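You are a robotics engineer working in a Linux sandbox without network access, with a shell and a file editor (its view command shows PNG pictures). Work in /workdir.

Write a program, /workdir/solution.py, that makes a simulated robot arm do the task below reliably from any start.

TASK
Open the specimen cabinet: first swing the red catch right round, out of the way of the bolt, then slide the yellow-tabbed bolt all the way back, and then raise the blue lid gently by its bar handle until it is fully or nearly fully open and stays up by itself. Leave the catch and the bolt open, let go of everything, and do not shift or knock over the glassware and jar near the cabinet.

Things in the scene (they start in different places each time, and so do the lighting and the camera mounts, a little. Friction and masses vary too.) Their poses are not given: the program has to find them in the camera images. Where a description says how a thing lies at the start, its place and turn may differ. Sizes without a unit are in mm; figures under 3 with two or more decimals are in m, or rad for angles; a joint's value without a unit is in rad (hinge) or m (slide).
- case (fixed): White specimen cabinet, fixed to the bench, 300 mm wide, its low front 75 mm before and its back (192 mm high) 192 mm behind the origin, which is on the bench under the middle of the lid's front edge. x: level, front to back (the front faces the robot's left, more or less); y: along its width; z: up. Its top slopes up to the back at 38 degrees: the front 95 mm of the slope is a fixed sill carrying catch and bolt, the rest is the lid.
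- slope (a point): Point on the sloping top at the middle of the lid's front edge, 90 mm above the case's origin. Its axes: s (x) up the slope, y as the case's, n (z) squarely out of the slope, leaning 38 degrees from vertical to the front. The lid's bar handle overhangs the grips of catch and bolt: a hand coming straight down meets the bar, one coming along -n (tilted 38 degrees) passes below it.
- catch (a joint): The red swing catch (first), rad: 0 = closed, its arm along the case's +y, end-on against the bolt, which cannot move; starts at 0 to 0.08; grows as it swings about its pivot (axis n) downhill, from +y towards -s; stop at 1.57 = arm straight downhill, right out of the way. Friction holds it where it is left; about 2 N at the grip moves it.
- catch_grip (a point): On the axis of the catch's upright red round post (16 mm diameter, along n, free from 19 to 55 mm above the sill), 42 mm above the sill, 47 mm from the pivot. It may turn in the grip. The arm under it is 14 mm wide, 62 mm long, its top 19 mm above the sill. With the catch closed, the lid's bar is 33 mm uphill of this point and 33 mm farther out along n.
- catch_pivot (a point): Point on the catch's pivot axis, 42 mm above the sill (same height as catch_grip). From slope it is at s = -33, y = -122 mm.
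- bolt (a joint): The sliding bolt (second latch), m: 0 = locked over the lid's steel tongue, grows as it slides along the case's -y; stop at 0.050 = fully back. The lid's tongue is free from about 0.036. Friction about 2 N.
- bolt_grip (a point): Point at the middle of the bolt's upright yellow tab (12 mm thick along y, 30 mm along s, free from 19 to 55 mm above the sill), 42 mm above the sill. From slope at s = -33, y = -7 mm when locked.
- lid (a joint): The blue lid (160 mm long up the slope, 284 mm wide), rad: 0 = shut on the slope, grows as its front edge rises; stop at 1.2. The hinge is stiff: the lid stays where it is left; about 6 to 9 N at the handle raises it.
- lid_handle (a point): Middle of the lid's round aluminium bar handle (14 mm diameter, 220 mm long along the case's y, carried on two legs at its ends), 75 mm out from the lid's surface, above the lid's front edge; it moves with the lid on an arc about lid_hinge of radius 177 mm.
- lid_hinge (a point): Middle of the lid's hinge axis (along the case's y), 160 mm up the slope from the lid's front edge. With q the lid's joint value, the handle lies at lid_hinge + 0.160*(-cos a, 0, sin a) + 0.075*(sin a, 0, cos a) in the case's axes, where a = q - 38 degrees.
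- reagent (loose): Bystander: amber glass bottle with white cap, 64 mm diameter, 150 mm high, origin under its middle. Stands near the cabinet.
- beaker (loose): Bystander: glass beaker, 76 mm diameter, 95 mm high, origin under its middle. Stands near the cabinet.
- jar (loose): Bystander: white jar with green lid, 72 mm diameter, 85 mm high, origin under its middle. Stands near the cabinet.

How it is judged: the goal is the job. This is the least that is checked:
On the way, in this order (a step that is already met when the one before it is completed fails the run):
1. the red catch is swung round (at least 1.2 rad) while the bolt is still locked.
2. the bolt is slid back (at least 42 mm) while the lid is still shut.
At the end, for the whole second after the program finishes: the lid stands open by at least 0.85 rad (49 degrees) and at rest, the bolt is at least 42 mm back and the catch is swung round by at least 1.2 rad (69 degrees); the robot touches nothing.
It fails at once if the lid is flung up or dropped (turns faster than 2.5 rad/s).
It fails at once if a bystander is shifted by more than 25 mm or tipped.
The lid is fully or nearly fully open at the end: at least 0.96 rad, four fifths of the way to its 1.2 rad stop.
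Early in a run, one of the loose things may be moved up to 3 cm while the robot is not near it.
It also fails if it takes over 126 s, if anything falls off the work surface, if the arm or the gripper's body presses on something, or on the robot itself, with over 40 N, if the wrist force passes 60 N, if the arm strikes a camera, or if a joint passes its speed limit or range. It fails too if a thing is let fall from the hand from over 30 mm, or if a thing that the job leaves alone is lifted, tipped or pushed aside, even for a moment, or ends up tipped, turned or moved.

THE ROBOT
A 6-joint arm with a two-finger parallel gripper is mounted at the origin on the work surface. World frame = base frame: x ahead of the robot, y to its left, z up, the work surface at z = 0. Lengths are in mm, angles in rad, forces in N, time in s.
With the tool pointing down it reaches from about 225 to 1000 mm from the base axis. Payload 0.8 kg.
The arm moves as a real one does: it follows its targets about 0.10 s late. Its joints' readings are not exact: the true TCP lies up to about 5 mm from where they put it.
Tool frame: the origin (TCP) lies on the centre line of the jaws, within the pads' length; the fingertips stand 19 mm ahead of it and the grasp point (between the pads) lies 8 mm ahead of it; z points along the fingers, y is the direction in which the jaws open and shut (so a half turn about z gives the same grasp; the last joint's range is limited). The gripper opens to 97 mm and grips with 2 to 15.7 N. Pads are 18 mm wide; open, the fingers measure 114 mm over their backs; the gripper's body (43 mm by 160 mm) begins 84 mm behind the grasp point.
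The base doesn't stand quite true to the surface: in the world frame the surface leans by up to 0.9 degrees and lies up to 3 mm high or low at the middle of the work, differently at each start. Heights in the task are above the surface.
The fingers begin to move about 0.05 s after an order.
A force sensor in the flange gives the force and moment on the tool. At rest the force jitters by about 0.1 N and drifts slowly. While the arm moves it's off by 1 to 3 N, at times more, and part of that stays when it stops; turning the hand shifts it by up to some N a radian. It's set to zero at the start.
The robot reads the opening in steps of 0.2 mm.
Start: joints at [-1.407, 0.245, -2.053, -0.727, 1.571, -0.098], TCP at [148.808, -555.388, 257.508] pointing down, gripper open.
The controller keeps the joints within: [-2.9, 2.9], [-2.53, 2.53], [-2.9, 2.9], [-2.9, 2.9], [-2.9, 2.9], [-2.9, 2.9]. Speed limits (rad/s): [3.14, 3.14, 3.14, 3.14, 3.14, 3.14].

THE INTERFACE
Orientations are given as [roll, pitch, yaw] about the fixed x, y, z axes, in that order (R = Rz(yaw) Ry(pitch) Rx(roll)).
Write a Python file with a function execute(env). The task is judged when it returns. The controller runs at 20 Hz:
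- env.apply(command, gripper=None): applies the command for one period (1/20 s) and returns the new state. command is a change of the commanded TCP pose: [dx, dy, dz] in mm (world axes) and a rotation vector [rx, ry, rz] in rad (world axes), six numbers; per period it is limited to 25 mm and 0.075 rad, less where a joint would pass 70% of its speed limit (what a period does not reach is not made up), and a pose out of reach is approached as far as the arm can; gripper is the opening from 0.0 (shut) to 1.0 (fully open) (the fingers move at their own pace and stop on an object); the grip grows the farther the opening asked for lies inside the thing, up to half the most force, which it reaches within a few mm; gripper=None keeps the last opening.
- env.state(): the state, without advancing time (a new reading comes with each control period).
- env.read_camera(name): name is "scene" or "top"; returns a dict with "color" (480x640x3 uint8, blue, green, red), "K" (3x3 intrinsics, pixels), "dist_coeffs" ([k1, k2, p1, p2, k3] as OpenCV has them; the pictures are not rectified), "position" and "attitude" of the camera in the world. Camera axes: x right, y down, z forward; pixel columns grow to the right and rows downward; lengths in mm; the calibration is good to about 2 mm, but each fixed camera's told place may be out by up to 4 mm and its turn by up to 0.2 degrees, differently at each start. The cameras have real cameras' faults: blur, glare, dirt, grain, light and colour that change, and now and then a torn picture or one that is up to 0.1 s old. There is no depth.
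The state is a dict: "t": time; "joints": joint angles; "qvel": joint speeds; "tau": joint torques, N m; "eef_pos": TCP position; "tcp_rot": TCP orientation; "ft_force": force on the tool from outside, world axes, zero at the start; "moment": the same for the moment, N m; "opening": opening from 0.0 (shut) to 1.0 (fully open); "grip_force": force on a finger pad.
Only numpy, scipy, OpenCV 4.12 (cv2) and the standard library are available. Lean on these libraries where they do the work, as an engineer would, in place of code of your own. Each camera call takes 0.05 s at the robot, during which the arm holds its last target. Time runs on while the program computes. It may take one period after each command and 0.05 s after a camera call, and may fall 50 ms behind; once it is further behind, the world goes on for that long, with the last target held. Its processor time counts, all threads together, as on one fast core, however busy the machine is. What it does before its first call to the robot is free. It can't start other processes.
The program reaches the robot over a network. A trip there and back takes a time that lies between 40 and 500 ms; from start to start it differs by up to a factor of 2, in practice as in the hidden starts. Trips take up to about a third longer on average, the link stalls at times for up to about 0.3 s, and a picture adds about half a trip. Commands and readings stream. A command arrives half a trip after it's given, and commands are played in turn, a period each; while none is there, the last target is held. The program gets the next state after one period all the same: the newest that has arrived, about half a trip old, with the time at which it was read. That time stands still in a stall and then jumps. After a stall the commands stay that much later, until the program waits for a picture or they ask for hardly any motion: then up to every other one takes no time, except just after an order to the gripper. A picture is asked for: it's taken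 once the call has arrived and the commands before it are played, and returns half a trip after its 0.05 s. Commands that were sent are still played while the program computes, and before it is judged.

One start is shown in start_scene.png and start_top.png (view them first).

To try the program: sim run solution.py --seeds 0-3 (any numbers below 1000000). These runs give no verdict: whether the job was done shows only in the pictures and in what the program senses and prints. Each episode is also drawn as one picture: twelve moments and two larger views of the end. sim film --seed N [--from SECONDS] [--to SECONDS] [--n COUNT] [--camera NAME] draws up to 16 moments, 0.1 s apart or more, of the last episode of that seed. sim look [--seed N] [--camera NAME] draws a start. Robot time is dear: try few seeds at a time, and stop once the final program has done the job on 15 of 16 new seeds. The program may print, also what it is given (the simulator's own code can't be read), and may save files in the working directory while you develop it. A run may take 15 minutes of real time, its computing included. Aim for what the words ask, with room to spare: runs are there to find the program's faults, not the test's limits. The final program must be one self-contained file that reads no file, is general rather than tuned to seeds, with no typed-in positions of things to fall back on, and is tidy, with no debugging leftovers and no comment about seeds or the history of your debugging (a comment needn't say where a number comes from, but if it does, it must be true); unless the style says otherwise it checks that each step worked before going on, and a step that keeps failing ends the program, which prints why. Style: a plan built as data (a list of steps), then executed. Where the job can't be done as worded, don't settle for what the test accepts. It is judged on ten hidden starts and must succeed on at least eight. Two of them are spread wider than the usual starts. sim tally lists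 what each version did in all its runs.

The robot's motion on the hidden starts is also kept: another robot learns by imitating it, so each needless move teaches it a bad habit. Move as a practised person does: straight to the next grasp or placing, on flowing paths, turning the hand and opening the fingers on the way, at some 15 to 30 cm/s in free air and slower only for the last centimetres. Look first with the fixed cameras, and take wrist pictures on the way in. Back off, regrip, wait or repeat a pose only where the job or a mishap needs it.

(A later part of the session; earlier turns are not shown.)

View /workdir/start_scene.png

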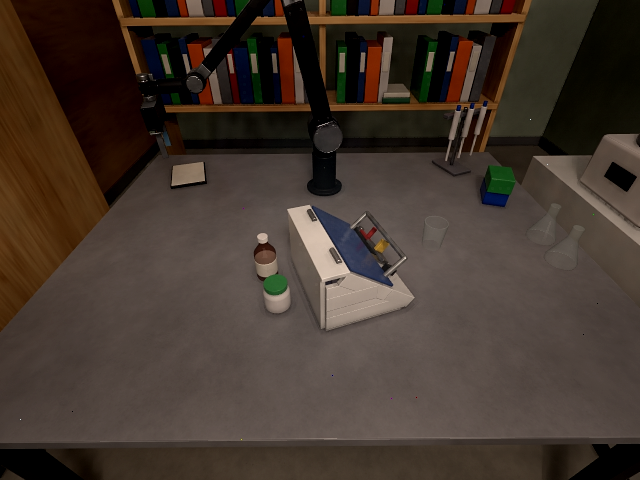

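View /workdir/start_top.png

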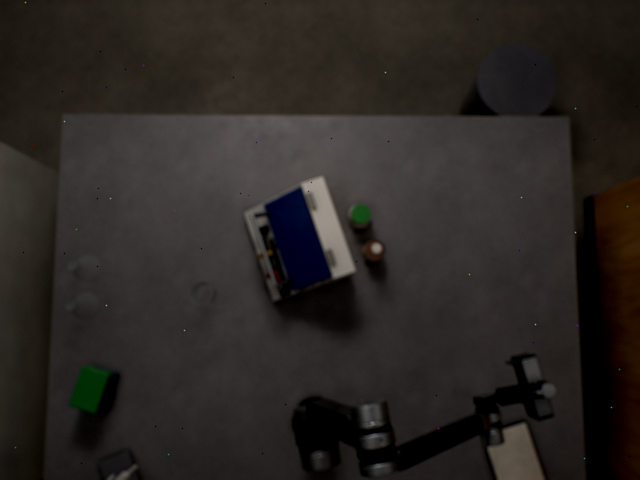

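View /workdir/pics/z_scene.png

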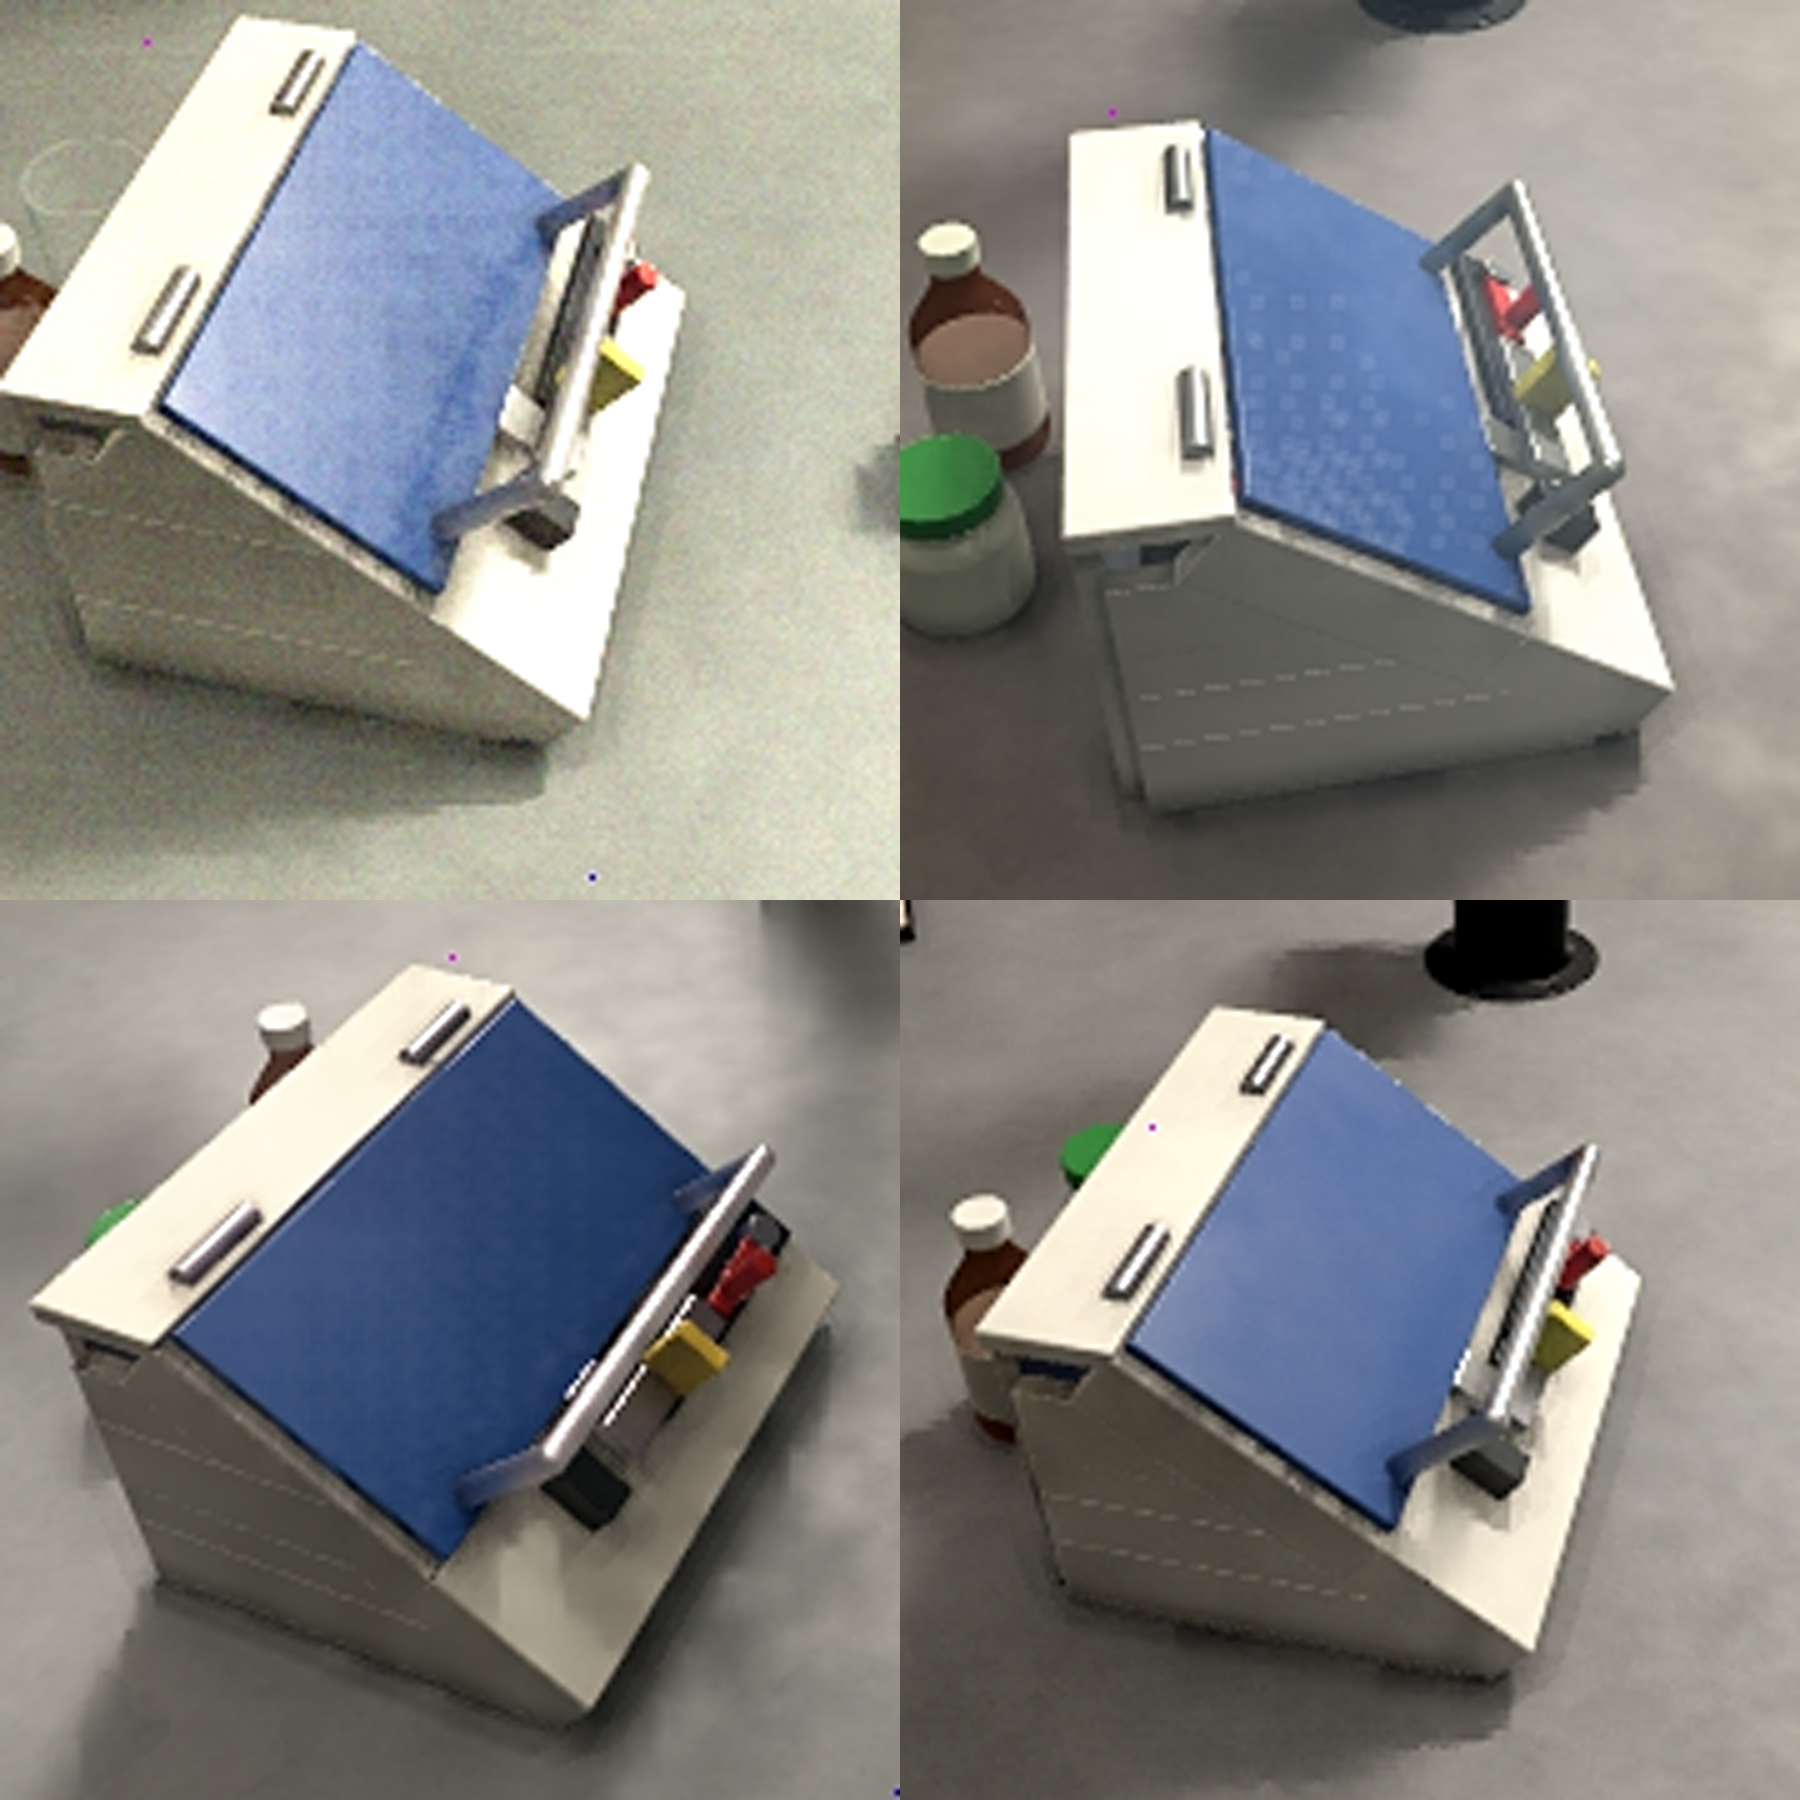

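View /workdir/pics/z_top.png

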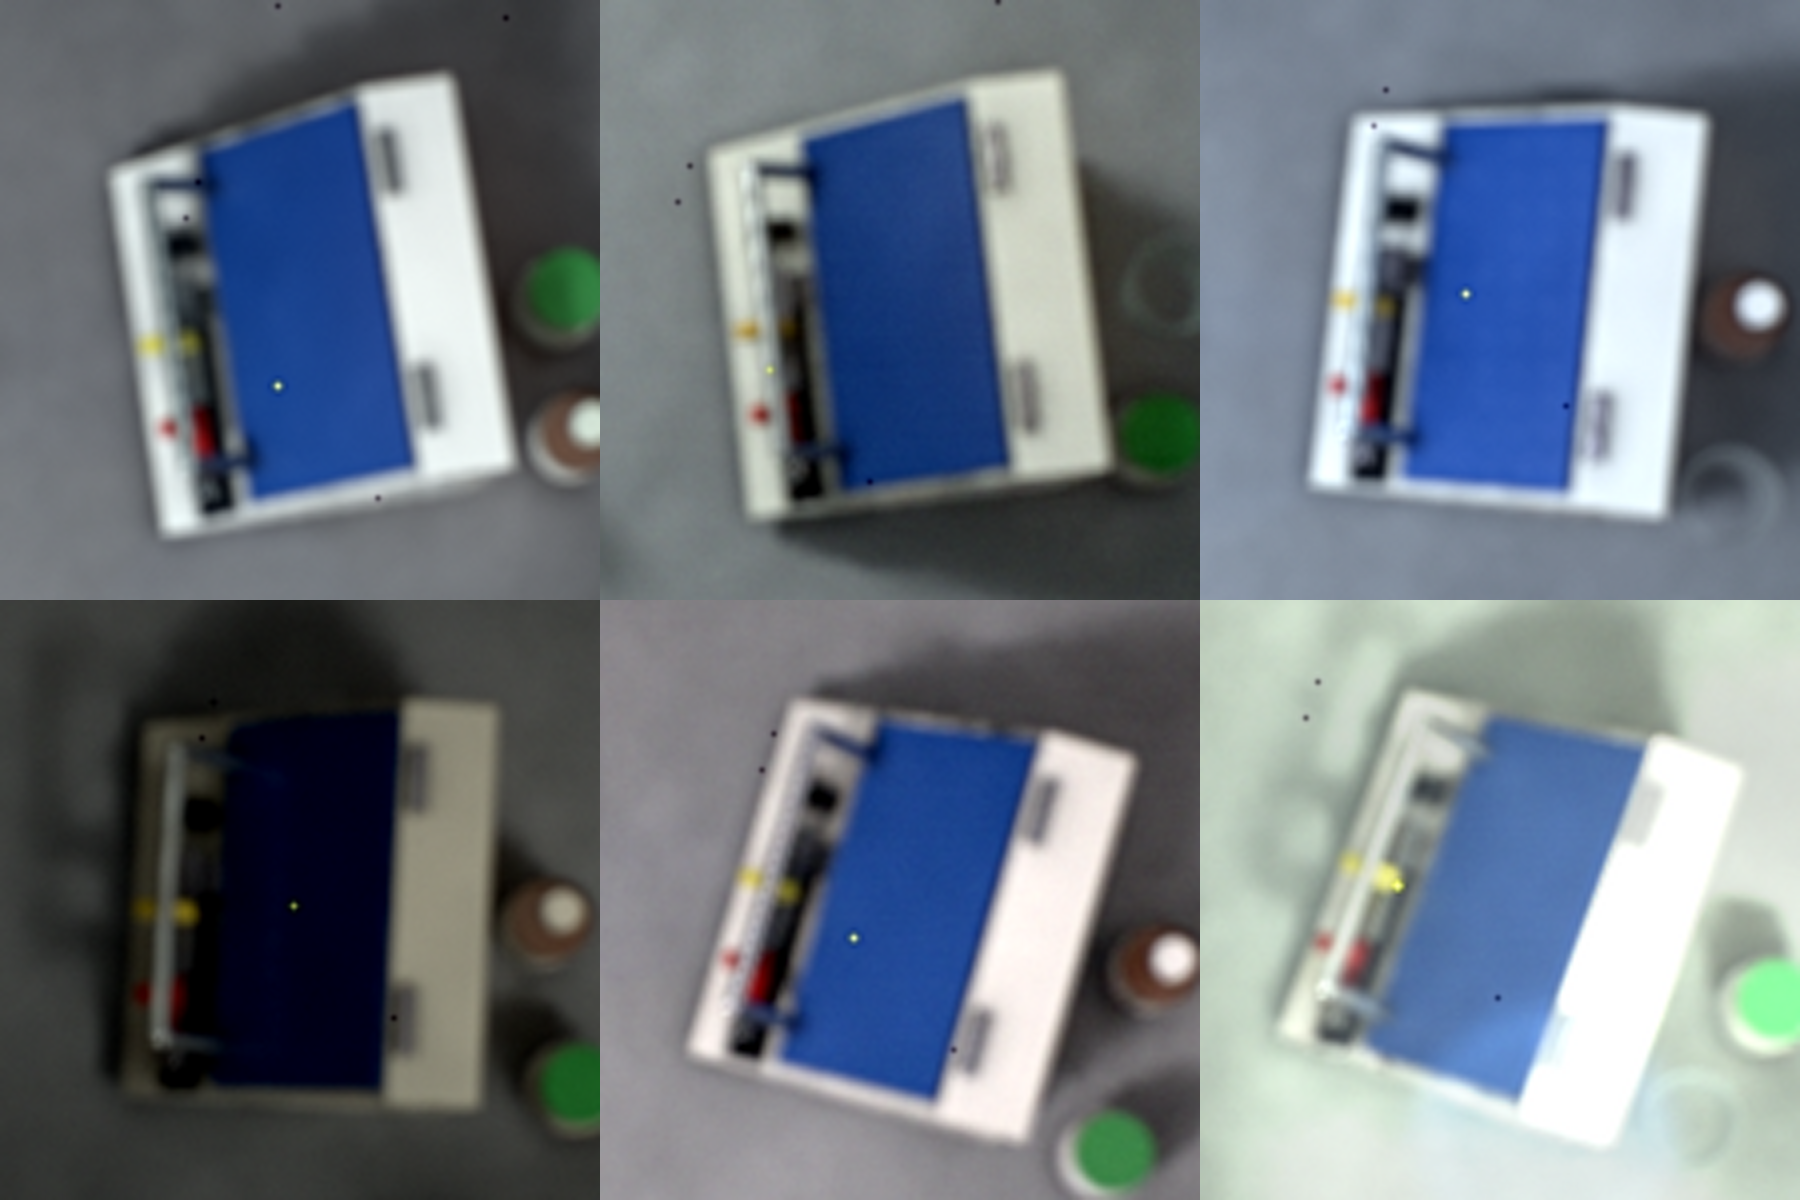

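```bash
cd /workdir; cat > vis.py <<'E'
import cv2, numpy as np
from scipy.ndimage import map_coordinates
from scipy.optimize import least_squares
from scipy.spatial.transform import Rotation as Rot
TILT=np.radians(38)
S=np.array([np.cos(TILT),0,np.sin(TILT)]); Y=np.array([0.,1,0]); N=np.array([-np.sin(TILT),0,np.cos(TILT)])
def sl(s,y,n): return np.array([0,0,90.])+np.multiply.outer(s,S)+np.multiply.outer(y,Y)+np.multiply.outer(n,N)
class View:
    def __init__(s,shots):
        c=shots[0]; s.K=c['K']; s.pos=np.array(c['position']); s.R=Rot.from_euler('xyz',c['attitude']).as_matrix()
        im=np.mean([x['color'] for x in shots],0).astype(np.float32)
        s.im=cv2.undistort(im,s.K,c['dist_coeffs'])
        b=cv2.GaussianBlur(s.im,(0,0),1.5)
        s.blue=np.clip((b[...,0]-0.5*(b[...,1]+b[...,2]))/(b.sum(2)+30),-0.0,0.15)
    def proj(s,P,e=np.zeros(6)):
        q=(P-s.pos-e[:3])@(s.R@Rot.from_rotvec(e[3:]).as_matrix())
        return q[...,:2]/q[...,2:]*[s.K[0,0],s.K[1,1]]+s.K[:2,2]
def coarse(views):
    gs,gy=np.meshgrid([15,80,145],[-125,-45,45,125]); ins=sl(gs.ravel(),gy.ravel(),0*gs.ravel())
    ring=[(s,y) for s in(-20,180) for y in(-125,-45,45,125)]+[(s,y) for s in(15,80,145) for y in(-160,160)]
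    ring=np.array(ring,float); out=sl(ring[:,0],ring[:,1],0*ring[:,0])
    pts=np.vstack([ins,out]); w=np.r_[np.ones(len(ins))/len(ins),-np.ones(len(out))/len(out)]
    def search(xs,ys,yaws):
        g=np.stack(np.meshgrid(xs,ys,[0]),-1).reshape(-1,1,3); best=(-1,)
        for a in yaws:
            P=g+Rot.from_euler('z',a).apply(pts); sc=0
            for v in views:
                u=np.rint(v.proj(P)).astype(int); sc=sc+v.blue[u[...,1].clip(0,479),u[...,0].clip(0,639)]@w
            i=np.argmax(sc)
            if sc[i]>best[0]: best=(sc[i],g[i,0,0],g[i,0,1],a)
        return best
    b=search(np.arange(250,950,20),np.arange(-400,450,20),np.radians(np.arange(-150,-29,10)))
    b=search(b[1]+np.arange(-24,25,4),b[2]+np.arange(-24,25,4),b[3]+np.radians(np.arange(-10,11,2)))
    return b
E
cat > t1.py <<'E'
from vis import *
import pickle,glob,time
for f in sorted(glob.glob('data/s*.pkl')):
    d=pickle.load(open(f,'rb')); t=time.time(); v=[View(d[n]) for n in('scene','top')]
    b=coarse(v); print(f,np.round(b[:3],3),np.degrees(b[3]).round(),time.time()-t)
d=pickle.load(open('data/s10.pkl','rb'))
cv2.imwrite('pics/a.png',np.hstack([cv2.resize(d['scene'][0]['color'][40:180,100:240],None,fx=6,fy=6,interpolation=cv2.INTER_CUBIC),cv2.resize(d['top'][0]['color'][335:475,450:590],None,fx=6,fy=6,interpolation=cv2.INTER_CUBIC)]))
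E
python3 t1.py
```

View /workdir/pics/a.png

```text
data/s00.pkl [ 2.28e-01  6.74e+02 -1.20e+01] -106.0 0.05774688720703125
data/s01.pkl [2.66e-01 6.30e+02 0.00e+00] -82.0 0.05602884292602539
data/s02.pkl [2.92e-01 6.94e+02 2.40e+01] -102.0 0.04951620101928711
data/s03.pkl [ 2.98e-01  6.06e+02 -6.00e+01] -84.0 0.05007600784301758
data/s04.pkl [ 3.00e-01  6.78e+02 -1.04e+02] -112.0 0.05129837989807129
data/s05.pkl [ 2.51e-01  5.66e+02 -1.60e+01] -96.0 0.04901599884033203
data/s06.pkl [ 2.90e-01  6.34e+02 -1.32e+02] -96.0 0.0490720272064209
data/s07.pkl [2.98e-01 6.06e+02 1.44e+02] -90.0 0.04887104034423828
data/s08.pkl [2.98e-01 5.74e+02 4.00e+00] -90.0 0.049970388412475586
data/s09.pkl [ 2.56e-01  5.70e+02 -1.44e+02] -94.0 0.05017542839050293
data/s10.pkl [ 2.76e-01  5.90e+02 -2.80e+01] -102.0 0.05232667922973633
data/s11.pkl [ 2.97e-01  5.82e+02 -5.20e+01] -110.0 0.05160212516784668
```

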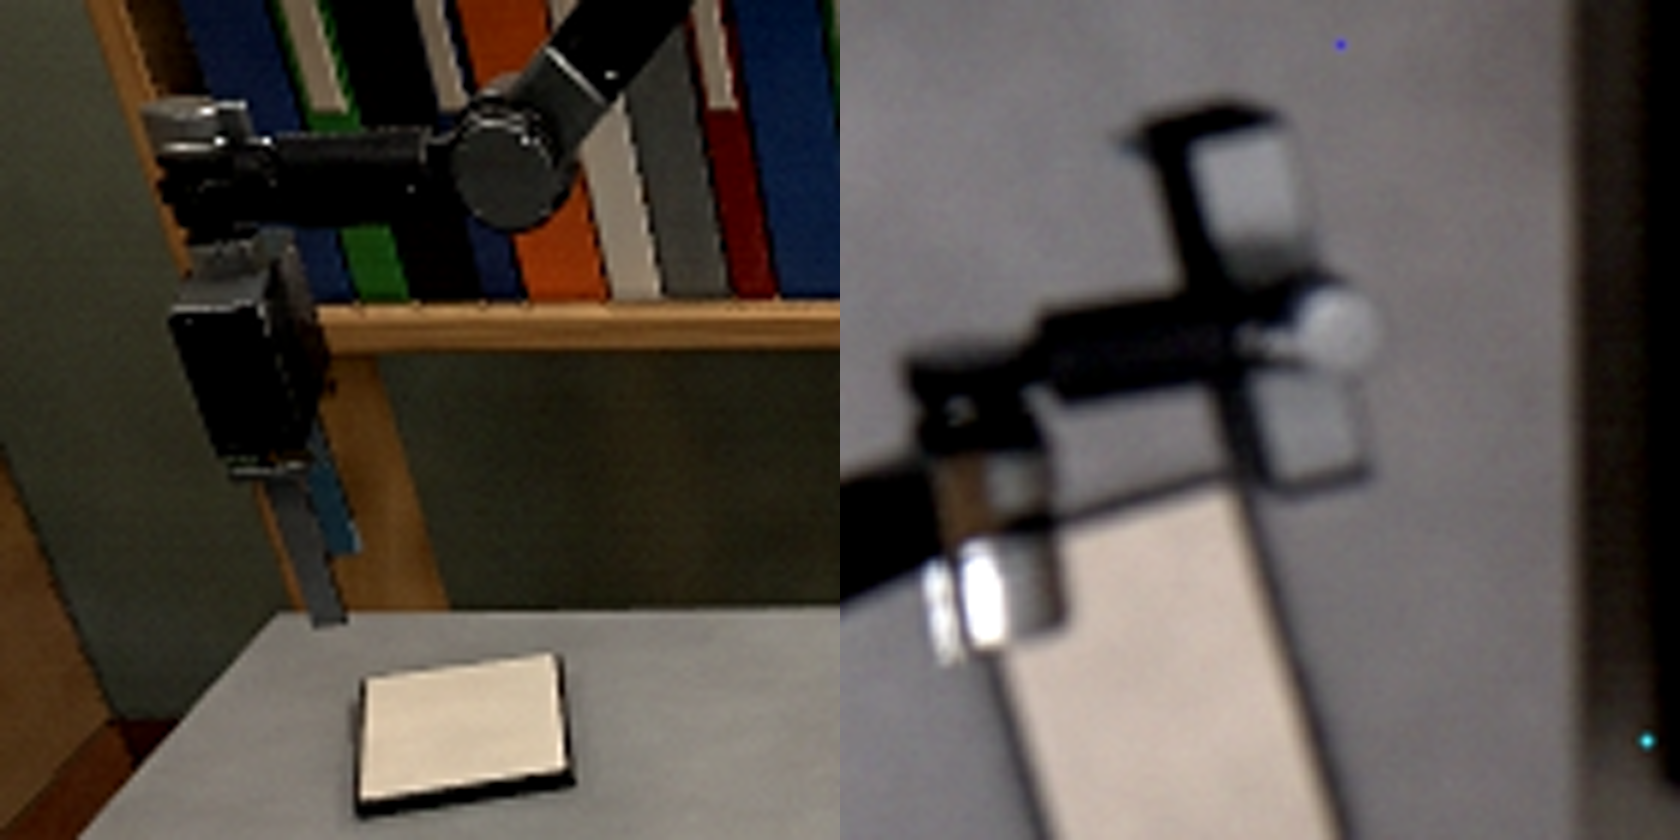

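```bash
cd /workdir; cat >> vis.py <<'E'
def edges(m):
    # name, a, b, outward hint, kind, cameras
    def P(x,y,z): return np.array([x,y,z],float)
    L=m['lw']; 
    return [
     ('lid_back',sl(m['lb'],-130,m['ln']),sl(m['lb'],130,m['ln']),S,'blue','st'),
     ('lid_front',sl(m['lf'],45,m['ln']),sl(m['lf'],85,m['ln']),-S,'blue','t'),
     ('lid_front2',sl(m['lf'],-90,m['ln']),sl(m['lf'],-10,m['ln']),-S,'blue','st'),
     ('lid_far',sl(25,-L,m['ln']),sl(150,-L,m['ln']),-Y,'blue','st'),
     ('lid_near',sl(10,L,m['lt']),sl(150,L,m['lt']),Y,'blue','st'),
     ('top_back',P(m['tb'],-140,m['tz']),P(m['tb'],140,m['tz']),P(1,0,0),'white','st'),
     ('top_far',P(138,-m['tw'],m['tz']),P(185,-m['tw'],m['tz']),-Y,'white','st'),
     ('top_near',P(138,m['tw'],m['tz']),P(185,m['tw'],m['tz']),Y,'white','st'),
     ('sill_front',sl(m['sf'],-130,m['sn']),sl(m['sf'],140,m['sn']),-S,'any','st'),
     ('sill_near',sl(-88,m['sw'],m['sn']),sl(-10,m['sw'],m['sn']),Y,'any','st'),
     ('sill_far',sl(-88,-m['sw'],m['sn']),sl(-55,-m['sw'],m['sn']),-Y,'any','t'),
    ]
M=dict(lw=142,lb=160,lf=0,ln=0,lt=-4,tb=192,tz=192,tw=150,sf=-95,sn=0,sw=150)
def place(p,P): return Rot.from_rotvec([p[4],p[5],0]).apply(Rot.from_euler('z',p[3]).apply(P))+p[:3]
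def samples(m,cam):
    out=[]
    for nm,a,b,o,k,c in edges(m):
        if cam in c:
            n=int(np.linalg.norm(b-a)/10)+1; t=np.linspace(0,1,n)[:,None]
            out.append((nm,a+t*(b-a),(b-a)/np.linalg.norm(b-a),o,k))
    return out
def measure(v,cam,p,e,m,rng):
    res=[]
    for nm,P,d,o,k in samples(m,cam):
        u=v.proj(place(p,P),e); t=v.proj(place(p,P+d),e)-u; t/=np.linalg.norm(t,axis=1)[:,None]
        n=np.c_[-t[:,1],t[:,0]]; n*=np.sign(((v.proj(place(p,P+o),e)-u)*n).sum(1))[:,None]
        r=np.arange(-rng-1,rng+1.01,.25)
        q=u[:,None,None]+r[None,:,None,None]*n[:,None,None]+np.arange(-2,3)[None,None,:,None]*t[:,None,None]
        pr=np.stack([map_coordinates(v.im[...,c],[q[...,1],q[...,0]],order=1).mean(2) for c in range(3)],-1)
        from scipy.ndimage import gaussian_filter1d as gf
        g=gf(pr,2.5,axis=1,order=1,mode='nearest')*4
        if k=='blue': sc=g[...,2]*.6+g[...,1]*.4
        elif k=='white': sc=-g.mean(2)
        else:
            sc=g.mean(2); sc=np.abs(sc)
        sc=sc[:,3:-3]; r=r[3:-3]
        i=sc[:,1:-1].argmax(1)+1; j=np.arange(len(i)); a,b,c=sc[j,i-1],sc[j,i],sc[j,i+1]
        ok=(b>=a)&(b>=c)&(b>1.5)
        off=r[i]+.25*.5*(a-c)/np.minimum(a-2*b+c,-1e-9)
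        res.append((nm,u+off[:,None]*n,n,ok))
    return res
def resid(v,cam,p,e,m,meas):
    P=np.vstack([s[1] for s in samples(m,cam)]); U,n,ok=[np.concatenate([x[i] for x in meas]) for i in(1,2,3)]
    return ((v.proj(place(p,P),e)-U)*n).sum(1)*ok
SIG=np.r_[2.3,2.3,2.3,[.0018]*3]
def fit(views,b,m):
    x=np.r_[b[1],b[2],0,b[3],0,0,np.zeros(12)]
    for rng in (6,3,2):
        ms=[measure(v,c,x[:6],x[6+6*i:12+6*i],m,rng) for i,(v,c) in enumerate(zip(views,'st'))]
        def f(x):
            r=np.concatenate([resid(v,c,x[:6],x[6+6*i:12+6*i],m,ms[i]) for i,(v,c) in enumerate(zip(views,'st'))])
            r=r/np.sqrt(np.sqrt(1+(r/.5)**2))
            return np.r_[r/1.0,x[2]/2.5,x[4:6]/.007,x[6:12]/SIG,x[12:]/SIG]
        x=least_squares(f,x,x_scale=np.r_[1,1,1,[.003]*3,SIG,SIG],max_nfev=10).x
    return x,ms
E
cat > t2.py <<'E'
from vis import *
import pickle,glob,time
np.set_printoptions(suppress=True,linewidth=200,precision=2)
ims=[];T={}
for f in sorted(glob.glob('data/s*.pkl')):
    d=pickle.load(open(f,'rb')); t=time.time(); vs=[View(d[n]) for n in('scene','top')]
    b=coarse(vs); x,ms=fit(vs,b,M); print(f,x[:3],np.degrees(x[3:6]),x[6:12]/SIG,x[12:]/SIG,round(time.time()-t,2))
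    row=[]
    for i,(v,c) in enumerate(zip(vs,'st')):
        e=x[6+6*i:12+6*i]; r=resid(v,c,x[:6],e,M,ms[i]); k=0
        for nm,U,n,ok in ms[i]:
            T.setdefault(c+' '+nm,[]).append(np.median(r[k:k+len(U)][ok]) if ok.any() else np.nan); k+=len(U)
        cx,cy=v.proj(place(x,np.array([60,0,100.]))).astype(int); h=90 if i==0 else 75; z=900/2/h
        im=cv2.resize(v.im[cy-h:cy+h,cx-h:cx+h],(900,900),interpolation=cv2.INTER_CUBIC).clip(0,255).astype(np.uint8)
        tp=lambda u:tuple(np.rint((u-[cx-h,cy-h]+.5)*z-.5).astype(int))
        for nm,a,b,*_ in edges(M)+[('',sl(0,-110,75),sl(0,110,75)),('',sl(-33,-75,19),sl(-33,-75,55)),('',sl(-48,-1,55),sl(-18,-1,55)),('',sl(-48,-1,55),sl(-48,-1,19)),('',sl(-48,-1,55),sl(-48,-13,55)),('',np.array([-75,150,0.]),np.array([192,150,0.]))]:
            cv2.line(im,tp(v.proj(place(x,a),e)),tp(v.proj(place(x,b),e)),(0,255,0),1)
        for nm,U,n,ok in ms[i]:
            for u in U[ok]: cv2.circle(im,tp(u),2,(255,0,255),-1)
        row.append(im)
    ims.append(np.hstack(row))
for k,v in T.items(): print(k.ljust(14),np.array(v),np.nanmedian(v).round(2))
cv2.imwrite('pics/a.png',np.vstack([ims[1],ims[4]]))
E
python3 t2.py
```

View /workdir/pics/a.png

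```text
data/s00.pkl [663.92 -13.29   2.81] [-104.13   -0.34    0.28] [ 0.85  0.2  -0.8  -0.92  0.17 -0.43] [-0.85 -0.2  -0.23 -1.25  0.44  0.23] 0.38
data/s01.pkl [631.31  -3.73   1.17] [-83.14  -0.11   0.36] [-0.53  0.72 -0.32 -0.05  0.41 -0.29] [ 0.53 -0.72 -0.11  0.86  1.18  0.22] 0.41
data/s02.pkl [693.71  22.58   0.01] [-103.51   -0.41    0.17] [ 0.78 -0.24  0.41 -0.36  0.09 -0.54] [-0.78  0.24 -0.42 -1.35 -0.05  0.11] 0.41
data/s03.pkl [603.19 -64.81   0.46] [-82.67  -0.61  -0.21] [ 0.33 -0.33  0.07  0.01 -0.01 -0.39] [-0.33  0.33 -0.24 -0.53 -0.44  0.08] 0.41
data/s04.pkl [ 681.01 -111.37    1.26] [-114.46   -0.3     0.51] [ 0.12  0.   -0.25 -0.46 -0.01  0.14] [-0.12 -0.   -0.22 -0.18 -0.38 -0.03] 0.41
data/s05.pkl [563.29 -18.48   0.05] [-97.5   -0.37   0.29] [ 0.13  0.17  0.15 -0.2   0.35 -0.28] [-0.13 -0.17 -0.17 -0.26  0.37 -0.01] 0.4
data/s06.pkl [ 625.09 -138.      0.07] [-97.3   -0.55   0.48] [ 0.24 -0.13  0.5  -0.22 -0.04 -0.13] [-0.24  0.13 -0.53 -0.51 -0.43  0.06] 0.4
data/s07.pkl [611.83 138.09   4.79] [-89.69  -0.23   0.05] [ 0.12 -0.09 -1.15 -0.87 -0.08 -0.23] [-0.12  0.09 -0.61 -0.51  0.09  0.15] 0.4
data/s08.pkl [578.46  -3.73   0.39] [-92.37  -0.87   0.3 ] [ 0.08 -0.07  0.41 -0.05  0.07 -0.5 ] [-0.08  0.07 -0.55 -0.26 -0.19  0.2 ] 0.4
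data/s09.pkl [ 568.74 -147.93   -0.4 ] [-96.16  -0.46   0.34] [ 0.86  0.06  0.56 -0.3   0.16 -0.34] [-0.86 -0.06 -0.41 -1.34  0.18  0.1 ] 0.38
data/s10.pkl [593.46 -33.54  -0.88] [-104.89   -0.22    0.35] [ 0.3  -0.16  0.47 -0.04 -0.02 -0.17] [-0.3   0.16 -0.15 -0.4  -0.19  0.02] 0.39
data/s11.pkl [577.04 -56.42  -1.03] [-111.42   -0.05    0.19] [ 0.16  0.08  0.92  0.2  -0.05  0.07] [-0.16 -0.08 -0.54 -0.43 -0.01  0.06] 0.4
s lid_back     [ 0.18  0.31  0.59  0.47 -0.18  0.17 -0.    0.49  0.25  0.49  0.12 -0.06] 0.21
s lid_front2   [-0.65 -0.49 -0.49 -1.03 -2.05 -0.79 -1.03 -1.48 -0.67 -0.13 -0.74 -0.55] -0.71
s lid_far      [-1.05 -0.5  -0.36  0.02 -1.33 -0.68 -1.25 -0.31 -0.26 -0.98 -1.21 -0.42] -0.59
s lid_near     [0.39 0.18 0.37 0.51 0.12 0.22 0.15 0.   0.12 0.31 0.3  0.16] 0.2
s top_back     [-0.17 -0.42 -0.16 -0.19  0.1  -0.16  0.01 -0.36 -0.11 -0.2  -0.11  0.14] -0.16
s top_far      [1.1  1.96 1.92  nan 0.55 1.75 0.63  nan  nan 0.89 0.63 1.44] 1.1
s top_near     [-1.65 -2.43 -2.11 -2.26 -1.17 -2.08 -1.84   nan   nan -1.71 -1.39 -1.19] -1.77
s sill_front   [0.16 1.5  0.46 0.23 0.13 0.28 0.25 0.2  0.44 0.51 0.21 0.36] 0.27
s sill_near    [-0.72 -1.37 -0.87 -1.65 -0.72 -0.85 -0.75 -2.08 -1.1  -1.09 -0.64 -0.87] -0.87
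t lid_back     [1.05 1.63 0.38 1.25 1.58 0.75 1.22 0.86 0.86 1.24 1.15 1.98] 1.19
t lid_front    [-0.74 -0.52 -0.45 -0.16 -1.3  -0.01 -0.39  0.18 -1.92  0.07 -0.34 -1.48] -0.42
t lid_front2   [ 0.16  0.17  0.28  0.18 -1.06  0.32 -0.31  0.79   nan  0.5   0.17 -0.43] 0.17
t lid_far      [ 0.76  1.07  0.98  0.74 -0.27  0.95 -0.13 -0.99 -0.11  1.68  0.78 -0.18] 0.75
t lid_near     [ 0.74  0.81  0.69  0.79 -0.71  1.01 -1.03  0.06 -1.01  0.29  0.76 -0.67] 0.49
t top_back     [-1.14 -1.11 -1.67 -1.27 -0.26 -1.44 -0.56 -1.66 -1.26 -1.74 -1.04 -1.68] -1.27
t top_far      [-0.03 -1.06 -0.18 -1.45 -0.04 -0.48 -1.85 -0.35 -0.96 -0.59 -1.13 -1.72] -0.77
t top_near     [-0.19 -0.64 -0.24 -0.29  0.22 -0.17 -0.38 -0.79 -0.01 -1.44 -0.38 -0.4 ] -0.34
t sill_front   [-0.12 -0.17 -0.21 -0.08  0.36 -0.12  0.19 -0.33  0.03 -0.16 -0.01  0.16] -0.1
t sill_near    [-0.29 -0.16 -0.78 -0.66 -0.03 -0.36 -0.33 -1.07  0.13 -0.95 -0.1  -0.  ] -0.31
t sill_far     [-0.65 -1.71 -0.33 -0.81 -0.52 -0.35 -0.96 -0.13 -0.65 -1.18 -0.31 -0.09] -0.58
```

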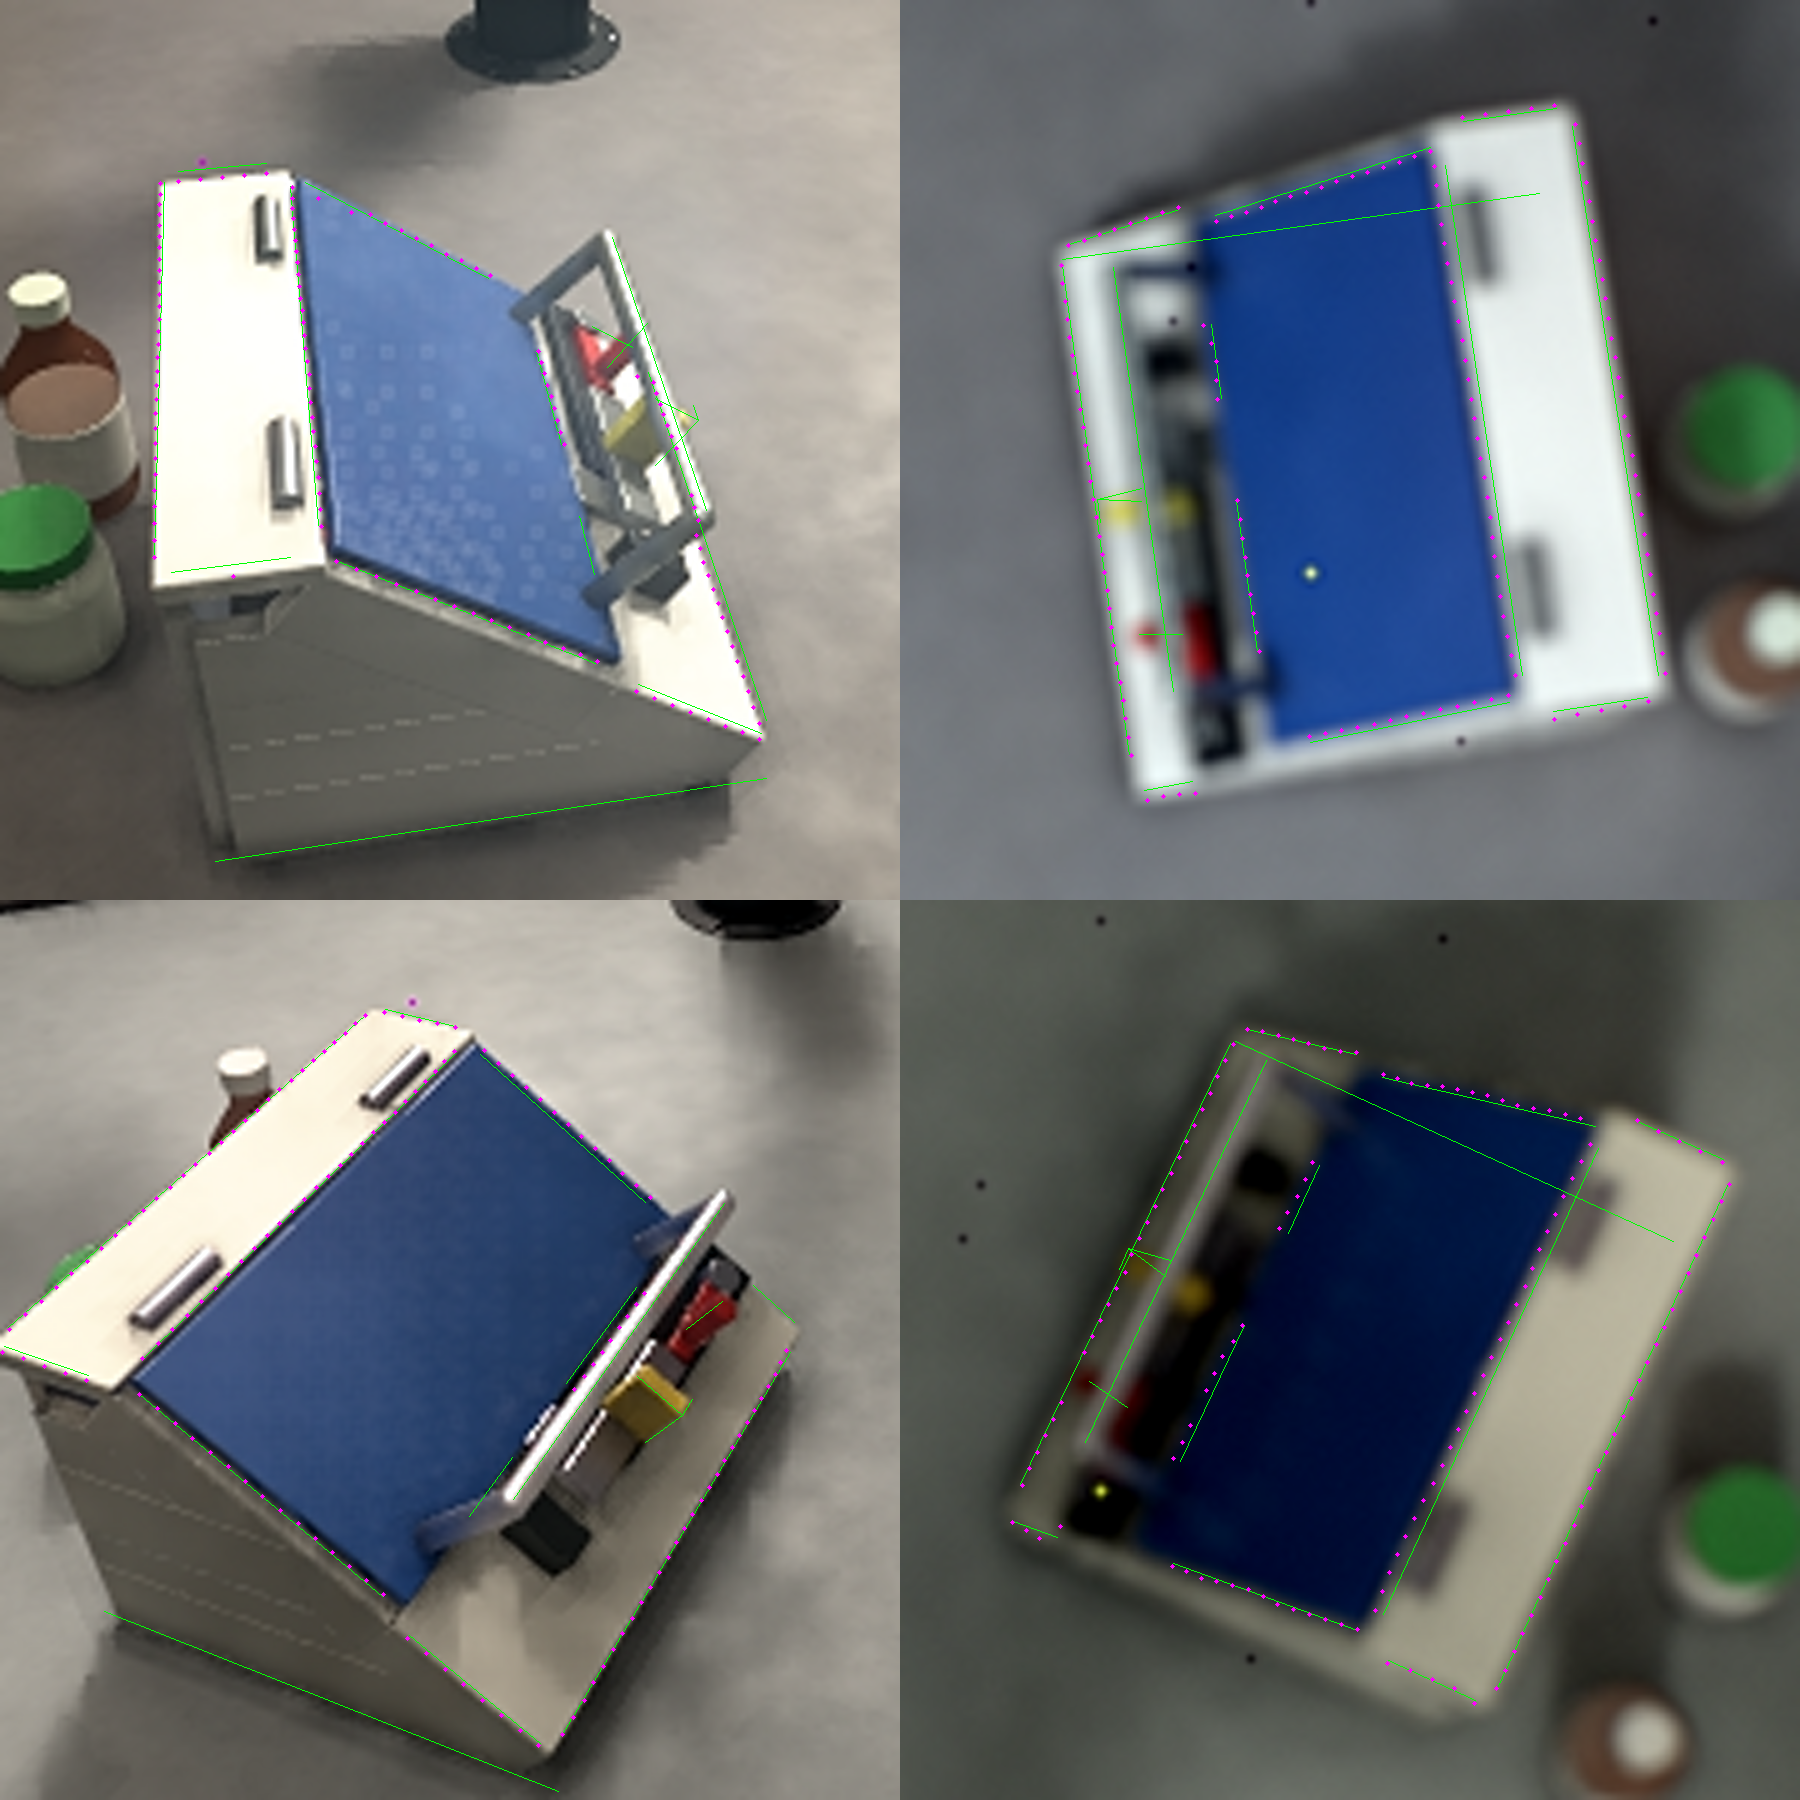

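```bash
cd /workdir; python3 - <<'E'
s=open('vis.py').read()
s=s.replace("        b=cv2.GaussianBlur(s.im,(0,0),1.5)","        s.lin=(s.im/255)**2.2\n        b=cv2.GaussianBlur(s.im,(0,0),1.5)")
s=s.replace("map_coordinates(v.im[...,c]","map_coordinates(v.lin[...,c]").replace("        if k=='blue': sc","        g=g/(pr.mean((1,2))[:,None,None]+.002)*100\n        if k=='blue': sc")
s=s.replace("P(m['tb'],-140,m['tz']),P(m['tb'],140,m['tz'])","P(m['tb'],-140,m['tz']),P(m['tb'],140,m['tz'])")
s=s.replace("sl(m['lb'],-130,m['ln']),sl(m['lb'],130,m['ln'])","sl(m['lb'],-130,m['lbn']),sl(m['lb'],130,m['lbn'])")
s=s.replace("sl(m['lf'],-90,m['ln']),sl(m['lf'],-10,m['ln']),-S,'blue','st'","sl(m['lf'],-90,m['ln']),sl(m['lf'],-10,m['ln']),-S,'blue','t'")
s=s.replace("sl(m['sf'],-130,m['sn'])","sl(m['sf'],20,m['sn']),sl(m['sf'],140,m['sn']),-S,'any','s'),('sill_front',sl(m['sf'],-130,m['sn'])").replace("140,m['sn']),-S,'any','st')","140,m['sn']),-S,'any','t')")
s=s.replace("M=dict(lw=142,lb=160,lf=0,ln=0,lt=-4,tb=192,tz=192,","M=dict(lw=142,lb=160,lbn=0,lf=0,ln=2,lt=-2,tb=192,tz=189,")
s=s.replace("     ('lid_near',sl(10,L,m['lt']),sl(150,L,m['lt']),Y,'blue','st'),","     ('lid_near',sl(10,L,m['lt']),sl(150,L,m['lt']),Y,'blue','st'),")
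open('vis.py','w').write(s)
E
cat > cal.py <<'E'
from vis import *
import pickle,glob,time
np.set_printoptions(suppress=True,linewidth=200,precision=2)
D=[]
for f in sorted(glob.glob('data/s*.pkl')):
    d=pickle.load(open(f,'rb')); vs=[View(d[n]) for n in('scene','top')]; D.append((vs,coarse(vs)))
keys=['lb','lbn','lf','ln','lt','tb','tz','tw','sf','sw','lw']; m=dict(M); sig=np.array([3,3,3,3,3,3,3,2,1,1,1.])
for it in range(4):
    A=np.diag(1/sig**2)*4; g=A@np.array([M[k]-m[k] for k in keys])
    for vs,b in D:
        x,ms=fit(vs,b,m)
        def f(z):
            x=z[:18]; mm=dict(m); mm.update({k:m[k]+z[18+i] for i,k in enumerate(keys)})
            r=np.concatenate([resid(v,c,x[:6],x[6+6*i:12+6*i],mm,ms[i]) for i,(v,c) in enumerate(zip(vs,'st'))])
            return np.r_[r,x[2]/2.5,x[4:6]/.007,x[6:12]/SIG,x[12:]/SIG]
        z=np.r_[x,np.zeros(len(keys))]; r=f(z); w=np.ones(len(r)); w[:-15]=(1+(r[:-15]/.5)**2)**-.25
        J=np.array([(f(z+1e-5*e)-r)/1e-5 for e in np.eye(len(z))]).T*w[:,None]; r=r*w
        Q=np.linalg.qr(J[:,:18])[0]; B=J[:,18:]-Q@(Q.T@J[:,18:]); A+=B.T@B; g-=B.T@r
    dl=np.linalg.solve(A,g)
    for i,k in enumerate(keys): m[k]+=dl[i]
    print({k:round(float(v),1) for k,v in m.items()})
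E
sed -i 's/n=int(np.linalg.norm(b-a)\/10)+1/n=NS.setdefault((nm,cam),int(np.linalg.norm(b-a)\/10)+1)/; s/^def samples/NS={}\ndef samples/' vis.py
python3 cal.py
```

```text
{'lw': 142.0, 'lb': 158.4, 'lbn': 2.2, 'lf': 0.8, 'ln': 5.7, 'lt': -0.4, 'tb': 191.5, 'tz': 189.8, 'tw': 150.0, 'sf': -94.8, 'sn': 0.0, 'sw': 150.1}
{'lw': 142.0, 'lb': 158.2, 'lbn': 2.4, 'lf': 0.7, 'ln': 6.2, 'lt': -0.2, 'tb': 191.6, 'tz': 189.7, 'tw': 150.0, 'sf': -94.8, 'sn': 0.0, 'sw': 150.1}
{'lw': 142.0, 'lb': 158.2, 'lbn': 2.5, 'lf': 0.7, 'ln': 6.3, 'lt': -0.2, 'tb': 191.6, 'tz': 189.6, 'tw': 150.0, 'sf': -94.8, 'sn': 0.0, 'sw': 150.1}
{'lw': 142.0, 'lb': 158.2, 'lbn': 2.5, 'lf': 0.7, 'ln': 6.3, 'lt': -0.2, 'tb': 191.6, 'tz': 189.6, 'tw': 150.0, 'sf': -94.8, 'sn': 0.0, 'sw': 150.1}
```

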